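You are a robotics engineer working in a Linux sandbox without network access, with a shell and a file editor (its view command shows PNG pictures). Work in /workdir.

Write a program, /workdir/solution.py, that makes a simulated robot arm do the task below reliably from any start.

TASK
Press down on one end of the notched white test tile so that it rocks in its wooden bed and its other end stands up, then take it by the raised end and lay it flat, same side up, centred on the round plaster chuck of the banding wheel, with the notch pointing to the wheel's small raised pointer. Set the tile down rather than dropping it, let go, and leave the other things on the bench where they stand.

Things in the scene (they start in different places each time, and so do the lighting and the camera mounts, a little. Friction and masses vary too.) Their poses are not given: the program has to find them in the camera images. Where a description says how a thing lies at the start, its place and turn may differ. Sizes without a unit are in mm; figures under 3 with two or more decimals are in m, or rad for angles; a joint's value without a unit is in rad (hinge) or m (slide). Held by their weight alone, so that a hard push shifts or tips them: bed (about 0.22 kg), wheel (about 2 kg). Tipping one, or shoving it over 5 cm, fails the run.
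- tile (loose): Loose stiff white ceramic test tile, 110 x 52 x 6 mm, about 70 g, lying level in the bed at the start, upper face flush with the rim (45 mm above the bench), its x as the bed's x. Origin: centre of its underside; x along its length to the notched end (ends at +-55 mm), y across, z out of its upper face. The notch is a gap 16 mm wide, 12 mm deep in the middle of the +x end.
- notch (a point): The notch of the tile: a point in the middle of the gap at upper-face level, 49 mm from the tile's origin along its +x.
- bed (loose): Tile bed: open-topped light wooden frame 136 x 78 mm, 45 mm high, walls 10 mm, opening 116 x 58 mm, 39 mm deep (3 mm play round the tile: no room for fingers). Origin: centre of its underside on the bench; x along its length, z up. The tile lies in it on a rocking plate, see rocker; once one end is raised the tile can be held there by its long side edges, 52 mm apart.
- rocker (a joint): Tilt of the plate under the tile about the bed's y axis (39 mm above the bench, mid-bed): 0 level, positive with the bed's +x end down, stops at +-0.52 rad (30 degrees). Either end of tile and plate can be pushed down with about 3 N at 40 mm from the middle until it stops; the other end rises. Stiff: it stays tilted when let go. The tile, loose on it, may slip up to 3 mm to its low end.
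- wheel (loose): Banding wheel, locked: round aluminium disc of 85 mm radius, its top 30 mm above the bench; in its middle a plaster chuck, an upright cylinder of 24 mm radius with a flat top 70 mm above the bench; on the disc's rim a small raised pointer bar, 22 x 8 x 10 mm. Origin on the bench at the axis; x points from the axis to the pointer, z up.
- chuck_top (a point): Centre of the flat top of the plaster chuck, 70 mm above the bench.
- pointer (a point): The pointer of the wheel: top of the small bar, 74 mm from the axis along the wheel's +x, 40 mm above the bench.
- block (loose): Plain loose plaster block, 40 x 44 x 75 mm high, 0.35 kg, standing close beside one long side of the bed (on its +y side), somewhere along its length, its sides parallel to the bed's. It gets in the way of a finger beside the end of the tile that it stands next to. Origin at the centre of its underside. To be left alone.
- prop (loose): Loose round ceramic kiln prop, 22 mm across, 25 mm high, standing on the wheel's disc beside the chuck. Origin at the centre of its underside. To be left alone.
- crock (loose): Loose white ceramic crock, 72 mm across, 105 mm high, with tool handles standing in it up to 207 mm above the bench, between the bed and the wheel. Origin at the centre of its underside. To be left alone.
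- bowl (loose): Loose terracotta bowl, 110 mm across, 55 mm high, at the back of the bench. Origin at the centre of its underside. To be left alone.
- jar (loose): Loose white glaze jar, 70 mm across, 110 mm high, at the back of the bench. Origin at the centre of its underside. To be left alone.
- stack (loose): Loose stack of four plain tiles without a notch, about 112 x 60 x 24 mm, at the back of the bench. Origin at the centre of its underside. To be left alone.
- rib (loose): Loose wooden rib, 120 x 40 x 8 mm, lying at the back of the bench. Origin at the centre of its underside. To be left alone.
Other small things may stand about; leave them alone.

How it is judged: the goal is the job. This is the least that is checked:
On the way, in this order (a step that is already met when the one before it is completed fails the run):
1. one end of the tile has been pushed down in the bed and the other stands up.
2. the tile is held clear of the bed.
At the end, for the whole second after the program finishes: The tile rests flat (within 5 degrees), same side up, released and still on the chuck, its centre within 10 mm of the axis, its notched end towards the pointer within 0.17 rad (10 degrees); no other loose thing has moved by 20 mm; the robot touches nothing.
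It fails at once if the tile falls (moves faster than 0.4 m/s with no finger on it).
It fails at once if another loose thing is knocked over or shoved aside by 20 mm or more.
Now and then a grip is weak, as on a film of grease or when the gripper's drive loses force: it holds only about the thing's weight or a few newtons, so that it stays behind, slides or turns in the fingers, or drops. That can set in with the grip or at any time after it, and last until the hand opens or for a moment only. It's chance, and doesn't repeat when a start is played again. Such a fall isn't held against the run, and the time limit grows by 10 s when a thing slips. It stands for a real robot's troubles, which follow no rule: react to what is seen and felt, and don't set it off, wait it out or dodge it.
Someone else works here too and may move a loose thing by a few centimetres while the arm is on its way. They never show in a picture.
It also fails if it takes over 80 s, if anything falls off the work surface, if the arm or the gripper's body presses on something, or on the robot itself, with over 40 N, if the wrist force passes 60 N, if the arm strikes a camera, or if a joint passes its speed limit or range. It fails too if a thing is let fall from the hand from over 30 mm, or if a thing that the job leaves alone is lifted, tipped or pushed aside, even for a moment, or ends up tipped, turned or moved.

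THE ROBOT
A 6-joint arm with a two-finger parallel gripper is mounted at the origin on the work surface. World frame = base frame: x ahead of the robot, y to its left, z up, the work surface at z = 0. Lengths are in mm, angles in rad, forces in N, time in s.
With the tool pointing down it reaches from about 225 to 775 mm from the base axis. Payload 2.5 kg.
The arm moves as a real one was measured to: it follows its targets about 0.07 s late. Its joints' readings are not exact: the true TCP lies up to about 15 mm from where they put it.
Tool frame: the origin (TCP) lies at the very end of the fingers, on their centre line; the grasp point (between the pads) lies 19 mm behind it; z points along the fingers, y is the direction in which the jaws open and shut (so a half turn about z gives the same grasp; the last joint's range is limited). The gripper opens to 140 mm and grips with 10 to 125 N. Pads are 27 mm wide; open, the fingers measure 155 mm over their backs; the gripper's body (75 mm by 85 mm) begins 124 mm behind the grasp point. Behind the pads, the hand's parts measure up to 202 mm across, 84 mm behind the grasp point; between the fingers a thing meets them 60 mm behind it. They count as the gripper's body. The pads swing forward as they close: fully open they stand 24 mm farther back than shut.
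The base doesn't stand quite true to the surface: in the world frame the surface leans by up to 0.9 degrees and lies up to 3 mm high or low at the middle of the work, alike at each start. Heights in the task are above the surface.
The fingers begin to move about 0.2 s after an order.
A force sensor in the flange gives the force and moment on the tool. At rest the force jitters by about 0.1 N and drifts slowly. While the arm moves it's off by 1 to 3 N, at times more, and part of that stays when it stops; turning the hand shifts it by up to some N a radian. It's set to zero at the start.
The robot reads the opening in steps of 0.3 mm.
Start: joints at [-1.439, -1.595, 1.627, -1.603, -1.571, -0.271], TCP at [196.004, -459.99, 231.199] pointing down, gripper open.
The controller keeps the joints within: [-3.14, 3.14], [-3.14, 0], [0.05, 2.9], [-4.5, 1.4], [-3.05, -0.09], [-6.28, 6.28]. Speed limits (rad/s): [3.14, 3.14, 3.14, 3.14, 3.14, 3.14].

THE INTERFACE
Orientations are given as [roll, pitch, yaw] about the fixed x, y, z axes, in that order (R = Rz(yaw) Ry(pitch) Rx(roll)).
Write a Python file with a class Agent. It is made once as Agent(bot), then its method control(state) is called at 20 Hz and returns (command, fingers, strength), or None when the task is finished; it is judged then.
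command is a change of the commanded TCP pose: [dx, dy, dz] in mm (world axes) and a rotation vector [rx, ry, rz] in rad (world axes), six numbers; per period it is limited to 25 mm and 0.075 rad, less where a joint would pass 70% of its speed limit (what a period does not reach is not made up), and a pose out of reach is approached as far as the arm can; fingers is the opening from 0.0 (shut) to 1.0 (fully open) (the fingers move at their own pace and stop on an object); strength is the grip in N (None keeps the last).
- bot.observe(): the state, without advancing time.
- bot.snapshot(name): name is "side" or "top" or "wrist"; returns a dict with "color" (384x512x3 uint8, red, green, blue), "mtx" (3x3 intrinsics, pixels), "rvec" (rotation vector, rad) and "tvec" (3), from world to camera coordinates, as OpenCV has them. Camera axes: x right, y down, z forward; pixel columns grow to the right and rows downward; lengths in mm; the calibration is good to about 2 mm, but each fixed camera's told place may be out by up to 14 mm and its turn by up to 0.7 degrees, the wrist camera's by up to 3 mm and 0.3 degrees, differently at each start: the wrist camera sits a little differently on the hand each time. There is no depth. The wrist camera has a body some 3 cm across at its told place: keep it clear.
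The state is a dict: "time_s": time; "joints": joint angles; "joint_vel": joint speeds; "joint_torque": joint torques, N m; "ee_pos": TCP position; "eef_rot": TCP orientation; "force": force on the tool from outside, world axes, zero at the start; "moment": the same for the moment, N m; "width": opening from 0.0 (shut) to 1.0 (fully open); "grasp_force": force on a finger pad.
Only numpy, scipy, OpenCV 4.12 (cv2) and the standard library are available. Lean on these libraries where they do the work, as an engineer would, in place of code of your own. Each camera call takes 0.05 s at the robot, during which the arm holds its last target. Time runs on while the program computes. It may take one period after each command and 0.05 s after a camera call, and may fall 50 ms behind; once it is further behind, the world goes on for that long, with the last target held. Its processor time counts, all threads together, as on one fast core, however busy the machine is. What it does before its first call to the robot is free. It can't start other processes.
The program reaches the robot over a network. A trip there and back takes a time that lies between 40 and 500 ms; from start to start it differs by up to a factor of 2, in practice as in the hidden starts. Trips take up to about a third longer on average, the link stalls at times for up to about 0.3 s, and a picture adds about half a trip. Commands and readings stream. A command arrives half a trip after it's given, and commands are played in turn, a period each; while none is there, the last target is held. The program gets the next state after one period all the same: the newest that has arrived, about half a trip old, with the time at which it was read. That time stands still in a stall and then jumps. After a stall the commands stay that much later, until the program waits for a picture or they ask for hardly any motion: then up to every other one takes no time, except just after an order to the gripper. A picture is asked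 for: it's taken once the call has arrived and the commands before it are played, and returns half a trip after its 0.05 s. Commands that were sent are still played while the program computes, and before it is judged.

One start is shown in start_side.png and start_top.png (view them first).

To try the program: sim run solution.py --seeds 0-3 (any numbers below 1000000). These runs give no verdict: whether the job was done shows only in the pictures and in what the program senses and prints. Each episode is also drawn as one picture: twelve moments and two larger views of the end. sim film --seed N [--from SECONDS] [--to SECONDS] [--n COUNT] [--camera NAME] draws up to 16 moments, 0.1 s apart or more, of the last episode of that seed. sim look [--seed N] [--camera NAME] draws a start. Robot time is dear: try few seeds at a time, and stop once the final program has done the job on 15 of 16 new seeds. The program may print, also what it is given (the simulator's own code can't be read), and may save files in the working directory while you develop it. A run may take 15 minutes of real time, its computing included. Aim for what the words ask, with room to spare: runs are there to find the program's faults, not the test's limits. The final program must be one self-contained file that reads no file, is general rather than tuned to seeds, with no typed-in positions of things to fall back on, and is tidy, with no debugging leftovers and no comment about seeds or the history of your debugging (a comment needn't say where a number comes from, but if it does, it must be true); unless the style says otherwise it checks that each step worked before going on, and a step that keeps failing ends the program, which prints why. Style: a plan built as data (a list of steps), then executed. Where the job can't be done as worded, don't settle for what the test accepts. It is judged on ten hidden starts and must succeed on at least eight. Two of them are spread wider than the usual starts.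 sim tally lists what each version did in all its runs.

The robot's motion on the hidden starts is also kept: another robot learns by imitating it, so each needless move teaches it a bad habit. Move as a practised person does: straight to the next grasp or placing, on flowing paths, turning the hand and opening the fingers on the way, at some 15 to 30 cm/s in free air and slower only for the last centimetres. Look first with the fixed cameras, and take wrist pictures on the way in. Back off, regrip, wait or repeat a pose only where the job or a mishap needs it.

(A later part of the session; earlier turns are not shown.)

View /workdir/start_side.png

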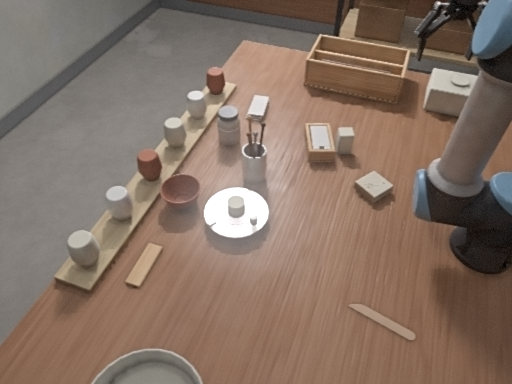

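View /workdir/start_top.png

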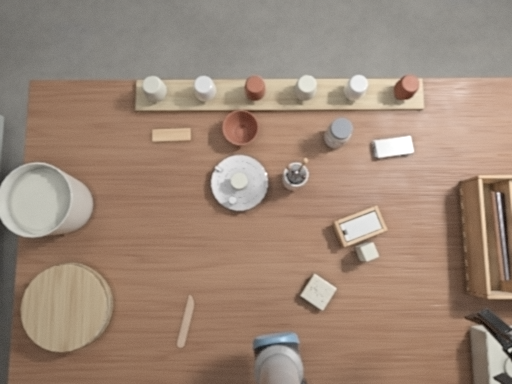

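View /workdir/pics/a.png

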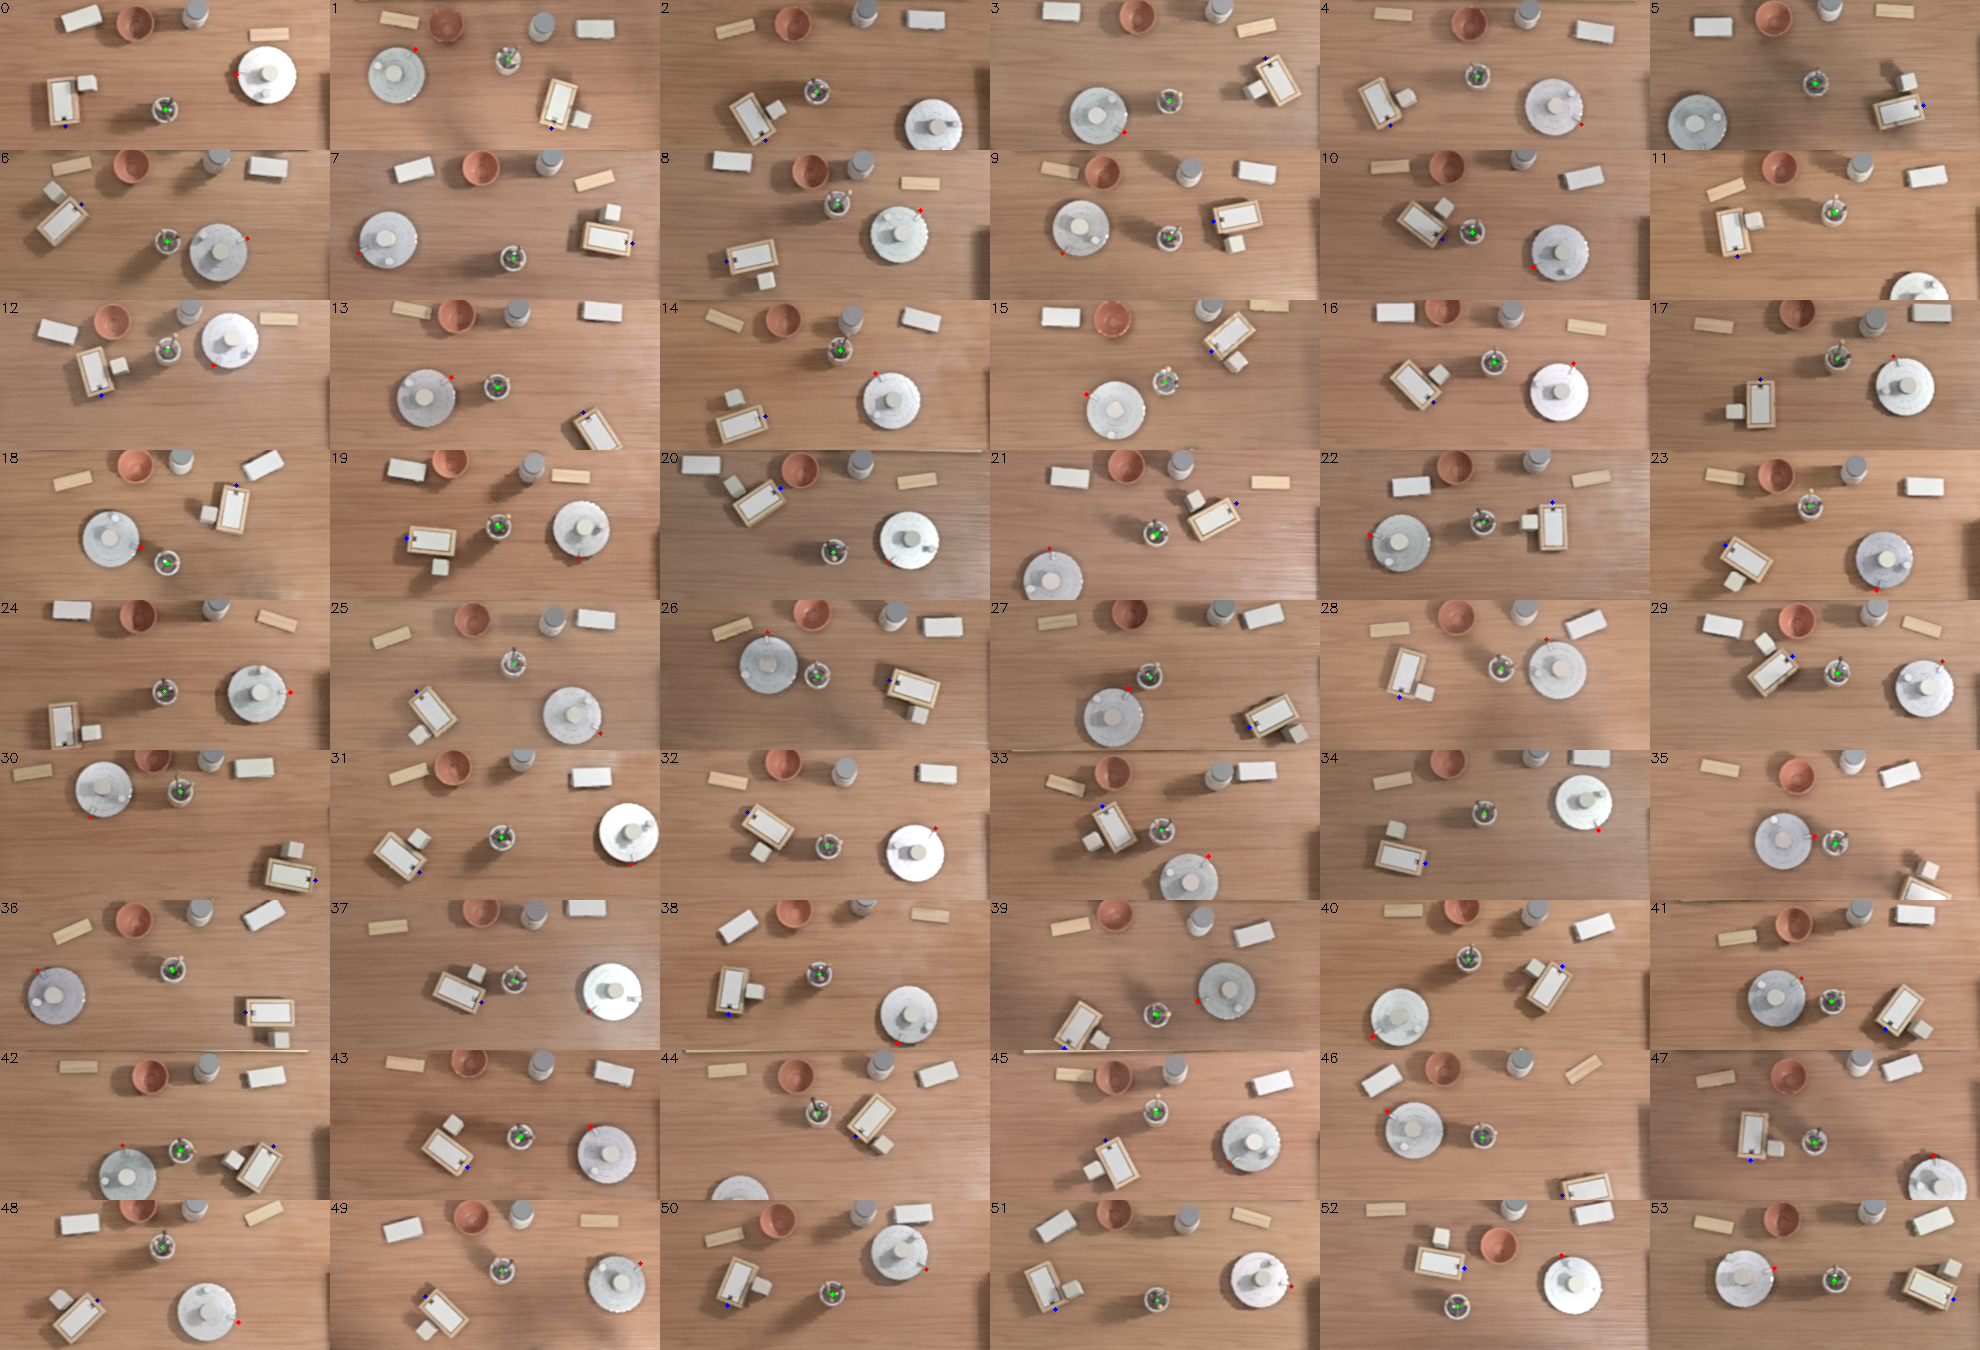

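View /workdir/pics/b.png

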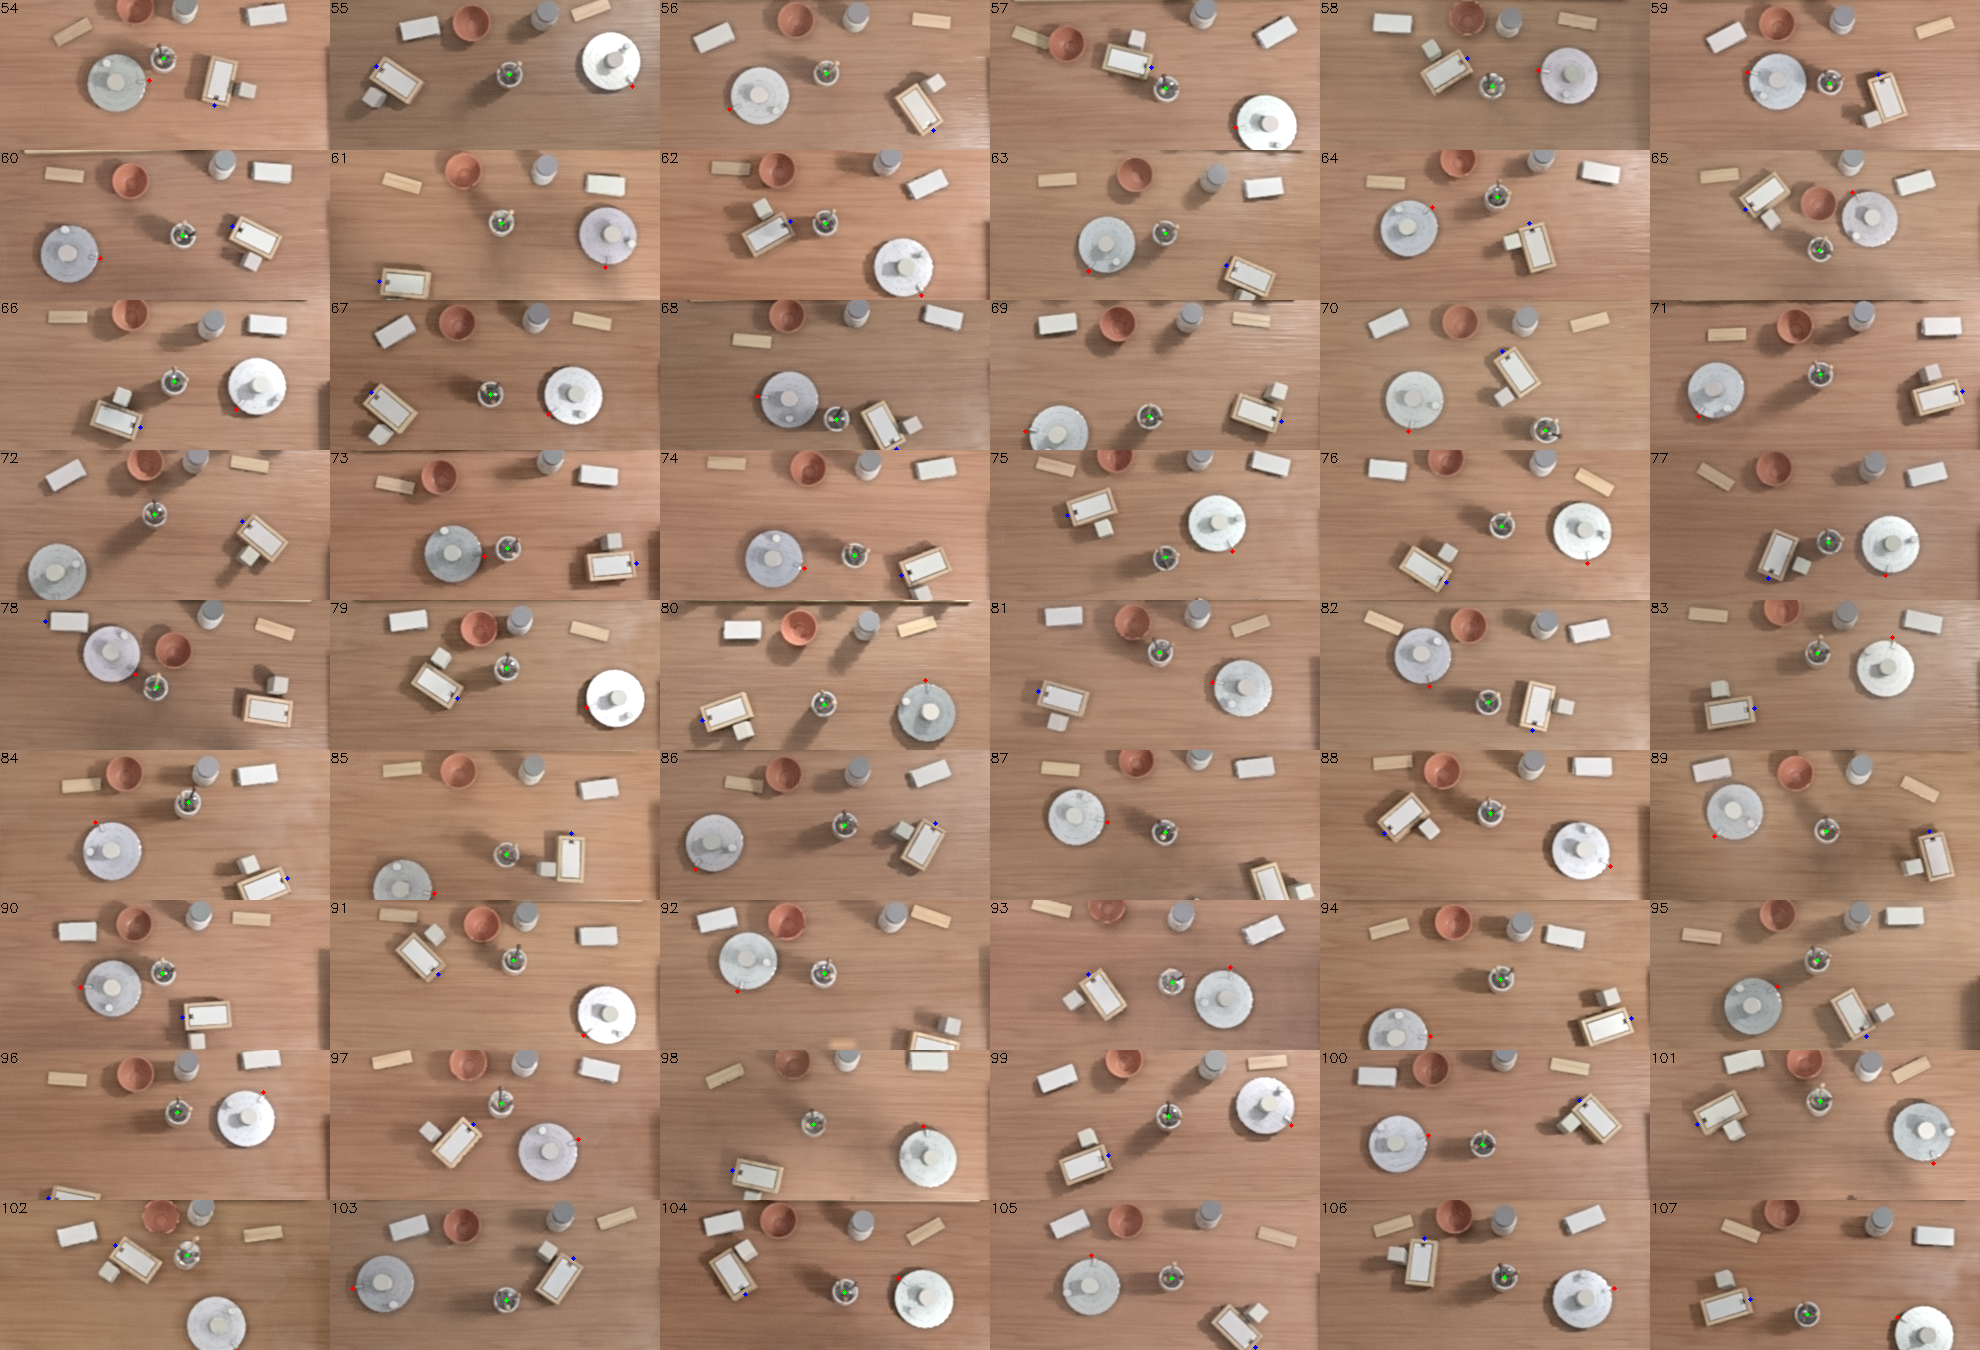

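```bash
cd /workdir/dev; cat > t10.py <<'E'
from t8 import *
T=tops(); ims=[]
for i,c in((21,(607,-149)),(78,(480,-300))):
    v=T[i]; g=min(tile_guesses(v,(520,0),(300,520),39,9),key=lambda g:np.hypot(*(g[:2]-c)))
    o=tile_outline(0); sp=(10,10,30,.2,FIXED,FIXED)
    a=fit_edges(v,o[o[:,2,0]==o[:,0,0]],g,sp,(5,3),pallor); f=fit_tile(v,o,g,sp,5); print(g,a,f)
    u,w=v.project(g[None,:3])[0].astype(int)
    ims.append(np.hstack([draw(v,apply(frame(p),o[:,0]),(w-40,w+40,u-40,u+40),6) for p in(g,a.pose,f.pose)]))
cv2.imwrite('../pics/a.png',np.vstack(ims))
E
python3 t10.py
```

View /workdir/pics/a.png

```text
[ 596.    -136.      39.       2.094    0.       0.   ] Fit(pose=array([ 593.211, -137.407,  133.727,    2.029,   -0.   ,   -0.   ]), support=np.float64(0.4142857142857143)) Fit(pose=array([ 590.073, -128.83 ,  150.09 ,    2.035,    0.   ,   -0.   ]), support=np.float64(0.6428571428571429))
[ 476.    -264.      39.       1.466    0.       0.   ] Fit(pose=array([ 479.503, -264.599,   59.586,    1.415,   -0.   ,   -0.   ]), support=np.float64(0.37142857142857144)) Fit(pose=array([ 479.383, -250.033,   87.142,    1.406,    0.   ,    0.   ]), support=np.float64(0.5510204081632653))
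```

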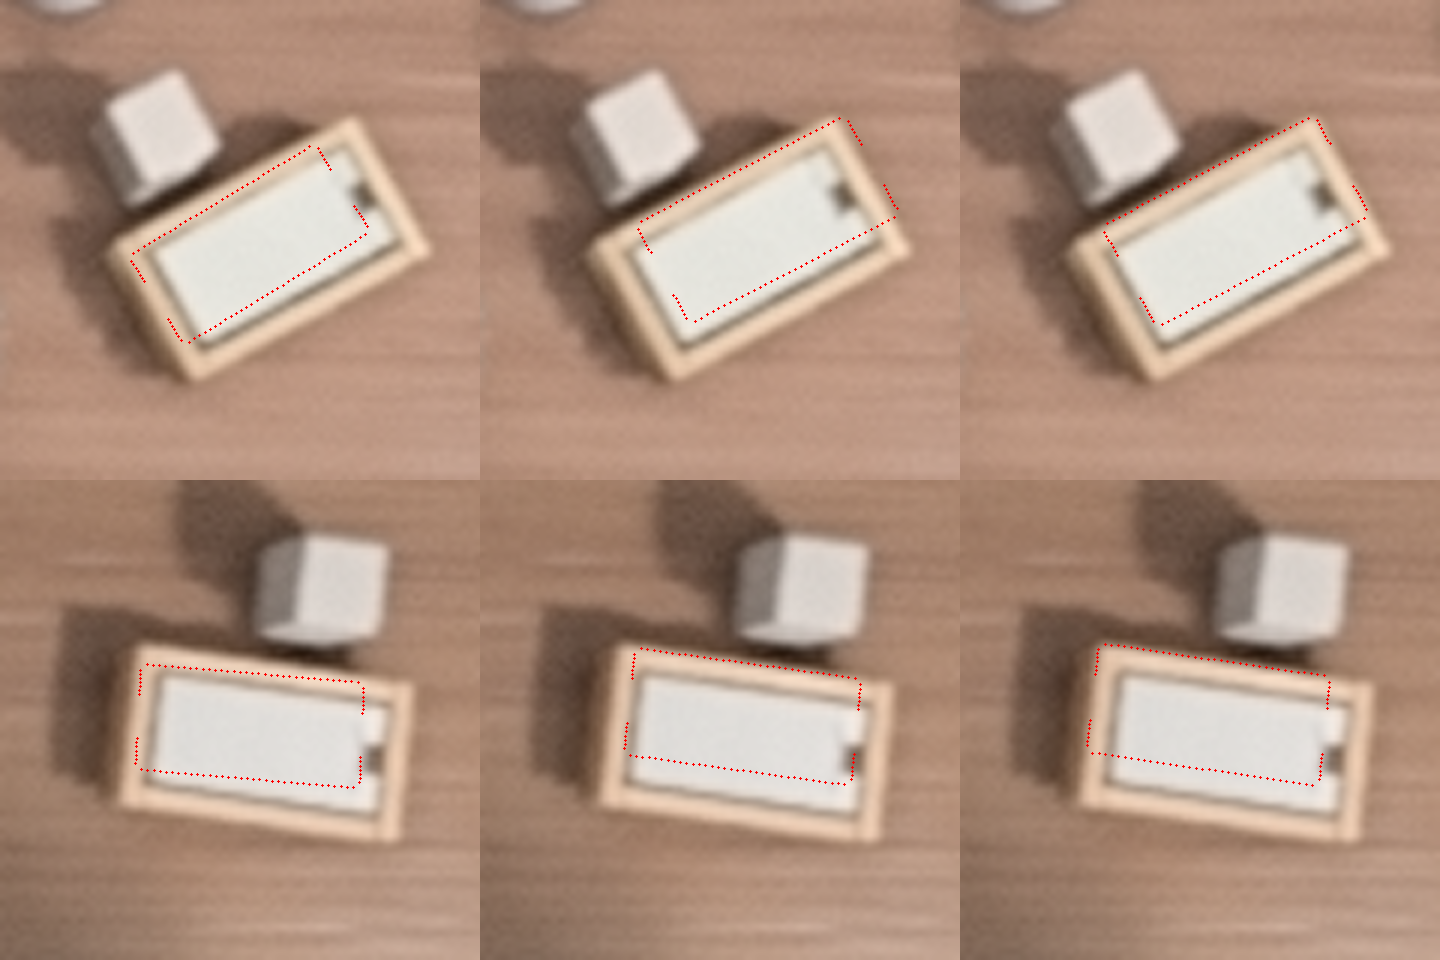

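```bash
cd /workdir/dev; for f in part1.py part1x.py; do sed -i 's/return 2 \* colors\[..., 2\] - colors\[..., 0\]/return np.maximum(4 * colors[..., 2] - 3 * colors[..., 0], 0)/; s/outside < -1, abs(outside - 8) < 5/outside < 0, abs(outside - 6) < 5/' $f; done; python3 t9.py | awk '{print}' > t9.out; python3 - <<'E'
import re
r=[]
for l in open('t9.out'):
    m=re.search(r'\] (\d) \[\(([\d.]+), ([\d.]+)\)(?:, \(([\d.]+))?',l); w=l.split()
    r.append((float(m[2]),float(m[3]),float(m[4] or 0),int(m[1]),float(w[1]),float(w[2])))
import numpy as np; r=np.array(r); print(r.min(0),r.max(0),len(r))
E
cat > t11.py <<'E'
from lib import *
for s in range(7):
    log,sh=run(s)
    for x in sh[2:-1]:
        iw,ih,h=views(x); m=x[4]; n=int(sh[-1][4]['notch']); o=tile_outline(n)
        if x[0]=='go_to_bed':
            g=tile_guesses(iw,m['bed'][:2],(80,80),39,1)[0]; g[3]=h[3]+wrap(2*(g[3]-h[3]))/2
            f=fit_tile(iw,o,g,(10,10,10,.2,.01,.01),10); r=f.pose-g
        elif x[0]=='go_to_raised_end':
            e=shifted(shifted(m['bed'],pitch=.52),x=7); o=o[o[:,0,0]<30]; f=fit_tile(iw,o,e,(2,2,1,.05,.04,FIXED),5); r=relative(f.pose,e)
        elif x[0]=='let_go':
            goal=m['wheel']+[0,0,70,0 if n>0 else np.pi,0,0]; f=fit_tile(iw,o,goal,(5,5,2,.1,.02,.02),6,True); r=relative(f.pose,goal)
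        else:
            f=fit_tile(ih,o,m['held'],(3,1,3,.01,.05,.01),5,True); r=f.pose
        print(s,x[0],r,round(f.support,2))
E
python3 t11.py
```

```text
[1.89 1.   0.81 0.   0.82 1.3 ] [ 2.59  1.    1.33  1.    1.   29.5 ] 108
0 go_to_bed [-2.62  -2.123  9.51  -0.101 -0.001 -0.   ] 1.0
0 go_to_raised_end [ 0.435 -0.064 -0.825 -0.015 -0.026  0.008] 0.99
0 carry [47.392  0.302 -5.847  0.004  0.216  0.   ] 0.88
0 line_up [47.215  0.214 -6.024  0.008  0.206  0.   ] 0.92
0 let_go [ 5.435  0.945  2.23  -0.002 -0.001 -0.006] 0.87
1 go_to_bed [ 1.985  0.669 11.742  0.093  0.001  0.   ] 1.0
1 go_to_raised_end [ 0.923 -0.203 -0.591  0.007  0.007 -0.004] 1.0
1 carry [49.286 -0.222 -6.158  0.     0.266  0.   ] 0.99
1 line_up [49.024 -0.348 -6.816  0.     0.25   0.002] 0.88
1 let_go [10.919  0.678  3.422  0.006 -0.009 -0.002] 0.95
2 go_to_bed [ 0.939  0.752  8.083 -0.055  0.001  0.001] 1.0
2 go_to_raised_end [ 0.291 -0.059 -1.433 -0.004  0.009  0.002] 1.0
2 carry [49.441  0.539 -4.664  0.007  0.265 -0.   ] 0.97
2 line_up [49.354  0.456 -4.545  0.01   0.248 -0.   ] 1.0
2 let_go [11.475  1.014  3.927  0.01  -0.006 -0.001] 1.0
3 go_to_bed [ 3.001  1.463 13.365  0.095 -0.003 -0.001] 1.0
3 go_to_raised_end [ 1.137 -0.214 -0.784 -0.008 -0.011  0.004] 0.87
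3 carry [40.979  0.22  -4.631  0.004  0.28  -0.001] 0.95
3 line_up [40.931  0.264 -5.335  0.003  0.266 -0.001] 0.98
3 let_go [ 0.063  0.383 -1.358 -0.003  0.007 -0.   ] 1.0
4 go_to_bed [-0.374  0.549  9.352  0.089  0.001  0.   ] 1.0
4 go_to_raised_end [ 1.205 -0.06  -0.287  0.004  0.011 -0.002] 1.0
4 carry [40.031  0.024 -5.43  -0.004  0.279 -0.001] 0.97
4 line_up [40.166  0.078 -5.465 -0.006  0.281  0.   ] 0.85
4 let_go [-0.105  0.271  0.436 -0.004  0.009  0.   ] 1.0
5 go_to_bed [ 2.023 -1.64  12.267 -0.095 -0.004 -0.001] 1.0
5 go_to_raised_end [ 0.297 -0.353 -1.049 -0.007 -0.028  0.004] 0.93
5 carry [39.528  0.226 -6.301  0.009  0.233 -0.002] 0.98
5 line_up [39.379  0.253 -7.001  0.011  0.217 -0.002] 0.99
5 let_go [-0.409  0.328 -0.109  0.007  0.013 -0.002] 1.0
6 go_to_bed [ 1.475 -2.88   8.544  0.04  -0.002  0.   ] 1.0
6 go_to_raised_end [ 1.912 -0.758 -1.005  0.01  -0.018 -0.005] 0.96
6 carry [39.839 -0.325 -6.94   0.006  0.237  0.001] 0.91
6 line_up [40.044 -0.216 -6.872  0.001  0.259  0.   ] 0.97
6 let_go [-0.598 -0.24  -0.386  0.005  0.017 -0.002] 1.0
```

```bash
cd /workdir/dev; sed -i 's/^FREE_Z = 140.0 /FREE_Z = 160.0 /; s/2 \* TILE_HALF_WIDTH, 70.0/2 * TILE_HALF_WIDTH, 68.0/; s/if rise > 10 else/if rise > 20 else/' part3.py; cat > t12.py <<'E'
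from t8 import *
import time,sys
T=tops(); d=load(1)
class Bot:
    def snapshot(s,n): return s.top if n=='top' else d['wrist']
rng=np.random.default_rng(0)
import os
if not os.path.exists('lay.pkl'):
    L=[]
    for v in T:
        b=Bot(); b.top={**d['top'],'color':v.image,'rvec':cv2.Rodrigues(v.extrinsic[:3,:3])[0],'tvec':v.extrinsic[:3,3]}
        a=Agent(b); a.state=d['state']; list(a.survey()); L.append({k:getattr(a,k) for k in('pose','bed','wheel','crock','bed_notch','mount','lens')})
    pickle.dump(L,open('lay.pkl','wb'))
L=pickle.load(open('lay.pkl','rb'))
res=[]
for rep in range(int(sys.argv[1])):
  for i,l in enumerate(L):
    a=Agent(None); a.state=d['state']
    for k,v in l.items(): setattr(a,k,np.copy(v) if k!='bed_notch' else v)
    if rep: a.wheel[3]=rng.uniform(-3,3); a.bed[3]=rng.uniform(-3,3)
    a.bed[2]=49; a.wheel[2]=a.bench_z=10; a.block=np.array([20,72*a.bed_notch,36]); 
    def go(g):
        P=[a.pose]
        for _ in g: P.append(a.pose)
        return np.array(P)
    try:
        P1=go(a.travel(shifted(a.bed,x=-20,z=95),hand_points(68))); a.bed[3]=a.pose[3]
        press=shifted(a.bed,x=39,z=-8); rp=a.room(np.array([press,raised(press,30)]),hand_points(0))
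        a.pose=press; a.grasp=a.choose_grasp(shifted(shifted(a.bed,pitch=.52),x=7),a.bed_notch); h,t,a.notch=a.grasp
        rg=a.room(np.array([h,shifted(h,z=45)]),hand_points(68))
        a.pose=h; a.held=relative(t,h); t0=time.process_time(); r=a.plan_carry(); cpu=time.process_time()-t0
        P2=go(a.follow(r,gentle_start=True)); pl=a.place_pose(a.held,a.notch); pts=hand_points(52,a.held)
        P3=go(a.travel(raised(pl,25),pts)); rpl=a.room(np.array([pl,raised(pl,30),raised(pl,65)]),hand_points(68))
        row=(len(P1)/20,len(P2)/20,len(P3)/20,a.room(P1,hand_points(68)),rp,rg,a.room(P2,pts),a.room(P3,pts),rpl,h[4],max(P2[:,2].max(),P3[:,2].max()),cpu,abs(P2[-1,3]-P2[0,3]),joint_angles(np.array([h,pl]))[:,2].min())
        res.append(row)
        if min(row[3:9])<12 or cpu>.25 or row[12]>3.3: print(rep,i,np.round(row,2))
    except Setback as e: print(rep,i,e,a.pose, a.bed[:2],a.wheel[:2],a.crock)
res=np.array(res); print(res.min(0),np.median(res,0),res.max(0),sep='\n')
E
python3 t12.py 3
```

```text
Traceback (most recent call last):
  File "/workdir/dev/t12.py", line 12, in <module>
    a=Agent(b); a.state=d['state']; list(a.survey()); L.append({k:getattr(a,k) for k in('pose','bed','wheel','crock','bed_notch','mount','lens')})
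                                    ~~~~^^^^^^^^^^^^
  File "<string>", line 906, in survey
lib.Setback: the bed or the wheel is not to be seen
```

```bash
cd /workdir/dev; sed -i 's/wheel = find_bed(top, \*workspace), find_wheel(top, \*workspace, 0.0, FIXED)/wheel = find_bed(top, *workspace), find_wheel(top, *workspace, 0.0, 10)/' part3.py; python3 t12.py 3
```

```text
0 10 [  3.65   3.3    1.25  21.07   9.42  40.6   28.82  57.78 231.82   0.09 310.     0.18   2.     1.32]
0 15 [  2.75   2.3    1.5  137.    60.98  69.4   34.45   7.46   5.69   0.26 284.95   0.08   1.18   1.48]
0 20 there is no clear way to the wheel within the arm's reach [671.076 200.501  58.929  -4.129   0.26   -0.   ] [653.635 226.949] [ 528.935 -217.258] [495.285   8.845]
0 33 [  3.55   2.35   1.1   20.38   5.39  20.26  14.74  25.53  21.34   0.26 234.99   0.05   1.16   1.84]
0 52 [  3.25   2.7    1.35  -0.21  58.17  43.62  31.21  98.24 211.22   0.52 284.99   0.13   2.08   1.33]
0 57 [  3.5    3.8    1.25  20.99   3.1   40.6   26.95 120.68 287.05   0.09 310.     0.08   2.82   1.5 ]
0 58 [  3.5    2.95   1.4   11.65  59.62  46.34  26.73  31.83  97.84   0.52 309.98   0.14   2.45   1.65]
0 68 [  2.1    2.7    1.45  12.09  60.37  46.66  31.13  27.     8.1    0.52 285.     0.14   2.16   1.91]
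1 10 [  3.65   2.7    1.4   21.07   9.52  40.6   30.09  30.77 111.31   0.09 310.     0.14   0.58   1.38]
1 13 there is no clear way to the wheel within the arm's reach [ 429.831 -275.705   58.929   -3.398    0.26    -0.   ] [ 399.187 -267.665] [515.4   235.418] [537.294  27.876]
1 15 [  2.6    2.3    1.5  124.98 187.87 156.75  24.6    4.35   2.72   0.26 257.87   0.06   1.8    1.01]
1 22 there is no clear way to the wheel within the arm's reach [ 592.465 -196.246   58.929   -3.942    0.26     0.   ] [ 570.392 -173.52 ] [532.162 281.297] [579.277  37.889]
1 33 [  3.5    2.6    1.25  11.65  45.04  19.56  15.38  45.4   86.27   0.43 260.     0.05   1.31   2.  ]
1 46 there is no clear way to the wheel within the arm's reach [ 398.452 -291.216   58.929   -4.101    0.26     0.   ] [ 380.276 -265.267] [568.403 241.862] [538.34   40.297]
1 53 there is no clear way to the wheel within the arm's reach [ 558.891 -328.019   58.929   -3.697    0.26     0.   ] [ 531.974 -311.312] [573.368 241.782] [556.671 -22.765]
1 58 [  3.55   3.1    1.45  21.1    5.06  40.6   24.86  26.84  64.03   0.09 310.     0.15   2.04   1.67]
1 68 [  2.05   2.1    1.4   65.32   6.68   3.87   7.86  -2.9   -4.74   0.43 285.     0.09   1.15   1.84]
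1 74 there is no clear way to the wheel within the arm's reach [ 464.055 -291.796   58.929   -4.304    0.26    -0.   ] [ 451.484 -262.716] [483.088 184.834] [483.286 -46.941]
1 90 [  2.25   2.85   1.25  47.98  99.2   82.96  56.71  27.    10.3    0.52 216.     0.04   2.6    1.71]
1 93 there is no clear way to the wheel within the arm's reach [549.762 166.627  58.929  -3.822   0.26   -0.   ] [525.128 186.549] [ 503.692 -169.572] [550.41  -15.511]
1 102 [  3.3    1.85   1.25  11.94  68.79  42.85  23.88  79.7  144.62   0.35 184.99   0.08   0.15   1.26]
2 33 [  3.45   1.85   1.25   9.17  31.73   8.52   5.1   54.71  82.36   0.26 169.13   0.07   0.52   1.51]
2 35 [  2.5    2.25   1.5  192.45 152.98 130.86  31.95  15.38   9.49   0.52 261.     0.06   0.3    1.8 ]
2 54 [  2.35   2.55   1.1   44.7   97.09  83.02  28.35   3.79   2.66   0.52 284.91   0.05   2.21   1.39]
2 57 [  3.5    3.15   1.4   21.     2.71  40.6   16.67  90.82 203.53   0.09 285.     0.1    1.82   1.3 ]
2 58 [  3.55   3.     1.25  20.48   9.91  32.68  24.51  75.12 122.93   0.17 309.99   0.03   0.21   1.07]
2 59 [  2.65   2.35   1.7   73.08  47.42  33.3   31.02  27.    10.55   0.52 285.     0.08   1.18   1.8 ]
2 68 [  2.3    2.3    1.5   70.     9.83  19.42  19.42  -9.26  -9.16   0.26 309.96   0.09   0.64   2.11]
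[  1.5     1.7     1.1    -0.215   2.705   3.871   5.101  -9.256  -9.165   0.087 168.948   0.012   0.019   0.746]
[  3.2     2.75    1.35   69.523 138.043 119.312  28.496  53.061 133.125   0.26  259.981   0.052   1.514   1.531]
[  3.9     3.8     1.7   284.325 338.423 308.883 133.614 249.377 333.956   0.52  310.      0.181   3.126   2.125]
```

```bash
cd /workdir/dev; python3 - <<'E'
s=open('part2.py').read()
a=s.index('def clear_route')
s=s[:a]+'''def clear_route(head, tail, points, crock):
    """The shortest way from the head's waypoints to the tail's that stays in reach and off the crock.

    It keeps a wide berth, except close to an end that allows none. None if there is no way.
    """
    def berth(end):
        poses = np.linspace(end[0], end[-1], 6)
        return next((doubt for doubt in np.arange(CROCK_DOUBT, -30, -5)
                     if crock_clearance(poses, points, crock, doubt) > CROCK_MARGIN + 1), -30)

    ends = [(end[0][:2], berth(end)) for end in (head, tail)]
    for concession in (0, 15):
        for arch in arches(head[-1], tail[0]):
            waypoints = head[:-1] + arch + tail[1:]
            poses = curve(waypoints, 15.0)
            doubts = np.min([doubt + 0.3 * np.linalg.norm(poses[:, :2] - xy, axis=1) for xy, doubt in ends], 0)
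            doubts = np.minimum(doubts, CROCK_DOUBT)[:, None] - concession
            if crock_clearance(poses, points, crock, doubts) >= CROCK_MARGIN and reachable(poses):
                return waypoints
    return None
'''
s=s.replace("BLEND, CROCK_MARGIN = 90.0, 15.0","BLEND, CROCK_MARGIN, CROCK_DOUBT = 90.0, 15.0, 30.0")
open('part2.py','w').write(s)

s=open('part3.py').read()
s=s.replace('''        """A clear route, turning the hand the shorter way round if the wrist allows it."""
        for goal in nearest_turns(tail[0], head[-1][3]):
            wound = [pose + goal - tail[0] for pose in tail]
''','''        """A clear route, turning the hand the other way round if the wrist's range calls for it."""
        for winding in (0.0, np.copysign(2 * np.pi, head[-1][3] - tail[0][3])):
            wound = [pose + [0, 0, 0, winding, 0, 0] for pose in tail]
''')
s=s.replace('''        close = length([self.pose * [1, 1, 0, 1, 1, 1], nearest_turns(goal, self.pose[3])[0] * [1, 1, 0, 1, 1, 1]]) < 25
''','''        close = length([raised(self.pose, goal[2] - self.pose[2]), goal]) < 25
''')
a=s.index("        routes = [(self.route(head, [pose]"); b=s.index("        if not routes:")
s=s[:a]+'''        routes = []
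        for pose in nearest.values():
            there = self.route(head, [pose], points)
            onward = there and self.route(there[-1:], self.upwards(place + there[-1] - pose)[::-1], points)
            if onward:
                routes.append((length(there) + length(onward), there))
'''+s[b:]
s=s.replace("self.room(pose, points, 30)","self.room(pose, points, CROCK_DOUBT)")
s=s.replace('Grasp = namedtuple("Grasp", "hand tile notch")','Grasp = namedtuple("Grasp", "hand tile notch merit")')
s=s.replace("grasps.append((merit, Grasp(hand, tile, notch)))","grasps.append(Grasp(hand, tile, notch, merit))").replace("return max(grasps, key=lambda grasp: grasp[0])[1]","return max(grasps, key=lambda grasp: grasp.merit)")
s=s.replace("hand, tile, self.notch = self.grasp","hand, tile, self.notch, _ = self.grasp").replace("hand, tile, notch = self.choose_grasp","hand, tile, notch, _ = self.choose_grasp")
s=s.replace('''    def wheel_viewpoints(''','''    def swap_ends(self):
        self.bed, self.bed_notch = shifted(self.bed, yaw=np.pi), -self.bed_notch
        self.block = self.block * [-1, -1, 1]

    def raised_tile(self):
        """Where the tile will lie once the bed's +x end has been pressed down."""
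        return shifted(shifted(self.bed, pitch=FULL_TILT), x=SLIDE)

    def choose_end(self):
        """Turn the bed's frame to the end to press: the one by the block, unless the crock forbids it.

        Its yaw is wound so that the hand turns least over the whole job.
        """
        options = []
        for _ in range(2):
            grasp = self.choose_grasp(self.raised_tile(), self.bed_notch)
            place = self.place_pose(relative(grasp.tile, grasp.hand), grasp.notch)
            room = self.room([shifted(self.bed, x=PRESS_X, z=z) for z in (-8, 20)], hand_points(0.0))
            merit = grasp.merit + min(room, 25) - np.interp(-self.block[0], (0, 20), (0, 30))
            for bed in nearest_turns(self.bed, self.pose[3]):
                onward = min((abs(pose[3] - bed[3]) for pose in nearest_turns(place, bed[3])
                              if abs(joint_angles(pose[None])[0, 5]) < WRIST_LIMIT - 0.3), default=2 * np.pi)
                options.append((merit - 3 * (abs(bed[3] - self.pose[3]) + onward), bed, self.bed_notch, self.block))
            self.swap_ends()
        _, self.bed, self.bed_notch, self.block = max(options, key=lambda option: option[0])

    def wheel_viewpoints(''')
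s=s.replace('''        self.bed_notch = 1 if find_block(top, bed)[0][0] > 0 else -1
        self.bed = bed if self.bed_notch > 0 else shifted(bed, yaw=np.pi)
        self.bench_z = 10.0     # not known yet: err on the high side
''','''        self.bed, self.bed_notch, self.block = bed, 1, find_block(top, bed)[0]
        self.choose_end()
''')
s=s.replace("yield from self.travel(shifted(self.bed, x=-20, z=105), hand_points(READY_OPENING))","yield from self.travel(shifted(self.bed, x=-20, z=105), hand_points(0.0))")
s=s.replace('''        self.bed = np.r_[bed[:4], 0, 0]
        self.bench_z = self.wheel[2] = bed[2] - PIVOT_Z
        self.block, clarity = find_block(view, self.bed)
        self.note("block", self.block, clarity, self.bed_notch)
        if self.block[0] < -15 and clarity > 0.4:
            self.bed, self.bed_notch = shifted(self.bed, yaw=np.pi), -self.bed_notch
            raise Setback("the block stands beside the end that was to rise", "rock")
''','''        bed[4:] = 0
        block, clarity = find_block(view, bed)
        self.note("block", block, block - self.block, clarity, self.bed_notch)
        if np.linalg.norm(block - self.block) < 10:     # neither has moved: the overview is off by this much
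            self.crock = self.crock + (bed - self.bed)[:2]
            self.wheel[:2] += (bed - self.bed)[:2]
        self.bed, self.block = bed, block if clarity > 0.3 else self.block
        self.bench_z = self.wheel[2] = bed[2] - PIVOT_Z
        if self.block[0] < -5 and abs(self.block[1]) - BLOCK_HALF_SIZE[1] < READY_OPENING / 2 + PAD_THICKNESS + 3:
            self.swap_ends()
            raise Setback("the block leaves no room beside the end that was to rise", "rock")
''')
s=s.replace("        expected = shifted(shifted(self.bed, pitch=FULL_TILT), x=SLIDE)\n","        expected = self.raised_tile()\n")
s=s.replace("< (22, 24)).all(1)","< BLOCK_HALF_SIZE + 1).all(1)").replace("(-43, -35, -27, 27, 35, 43)","(-42, -35, -27, 27, 35, 42)")
open('part3.py','w').write(s)
s=open('part1.py').read()
s=s.replace("BLOCK_Z = 75.0","BLOCK_HALF_SIZE, BLOCK_Z = np.array([20.0, 22.0]), 75.0").replace("FULL_OPENING, PAD_HALF_WIDTH = 140.0, 13.5","FULL_OPENING, PAD_HALF_WIDTH, PAD_THICKNESS = 140.0, 13.5, 7.5").replace("(half, half + 8)","(half, half + PAD_THICKNESS)").replace("area.rectangles(20, 22,","area.rectangles(*BLOCK_HALF_SIZE,")
open('part1.py','w').write(s)
s=open('part2.py').read()
s=s.replace("< 6.1)))","< WRIST_LIMIT)))").replace("BLEND, CROCK_MARGIN,","WRIST_LIMIT = 6.1\nBLEND, CROCK_MARGIN,")
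open('part2.py','w').write(s)
s=open('t12.py').read()
s=s.replace("'mount','lens')","'mount','lens','block')").replace("a.block=np.array([20,72*a.bed_notch,36]); ","a.block[1]=np.sign(a.block[1])*72; t0=time.process_time(); a.choose_end(); c0=time.process_time()-t0").replace("z=95),hand_points(68)","z=95),hand_points(0)").replace("a.room(P1,hand_points(68))","a.room(P1,hand_points(0))").replace("h,t,a.notch=a.grasp","h,t,a.notch,_=a.grasp").replace("[:,2].min())\n","[:,2].min(),a.block[0],c0)\n").replace("row[12]>3.3","row[12]>3.5 or row[14]<-12")
open('t12.py','w').write(s)
E
rm lay.pkl; python3 t12.py 3; python3 - <<'E'
from lib import *
ims=[]
for s in range(7):
    log,sh=run(s); a=sh[0][2]['color'].astype('f4'); b=sh[-1][2]['color'].astype('f4')
    ims.append(np.clip(128+(b-a),0,255).astype('u1')[70:300,60:460,::-1])
ims.append(ims[0]*0); cv2.imwrite('../pics/a.png',np.vstack([np.hstack(ims[:4]),np.hstack(ims[4:])]))
E
```

View /workdir/pics/a.png

```text
Traceback (most recent call last):
  File "/workdir/dev/t12.py", line 12, in <module>
    a=Agent(b); a.state=d['state']; list(a.survey()); L.append({k:getattr(a,k) for k in('pose','bed','wheel','crock','bed_notch','mount','lens','block')})
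                                    ~~~~^^^^^^^^^^^^
  File "<string>", line 950, in survey
  File "<string>", line 875, in choose_end
  File "<string>", line 857, in choose_grasp
lib.Setback: there is no room for the fingers beside the tile
```

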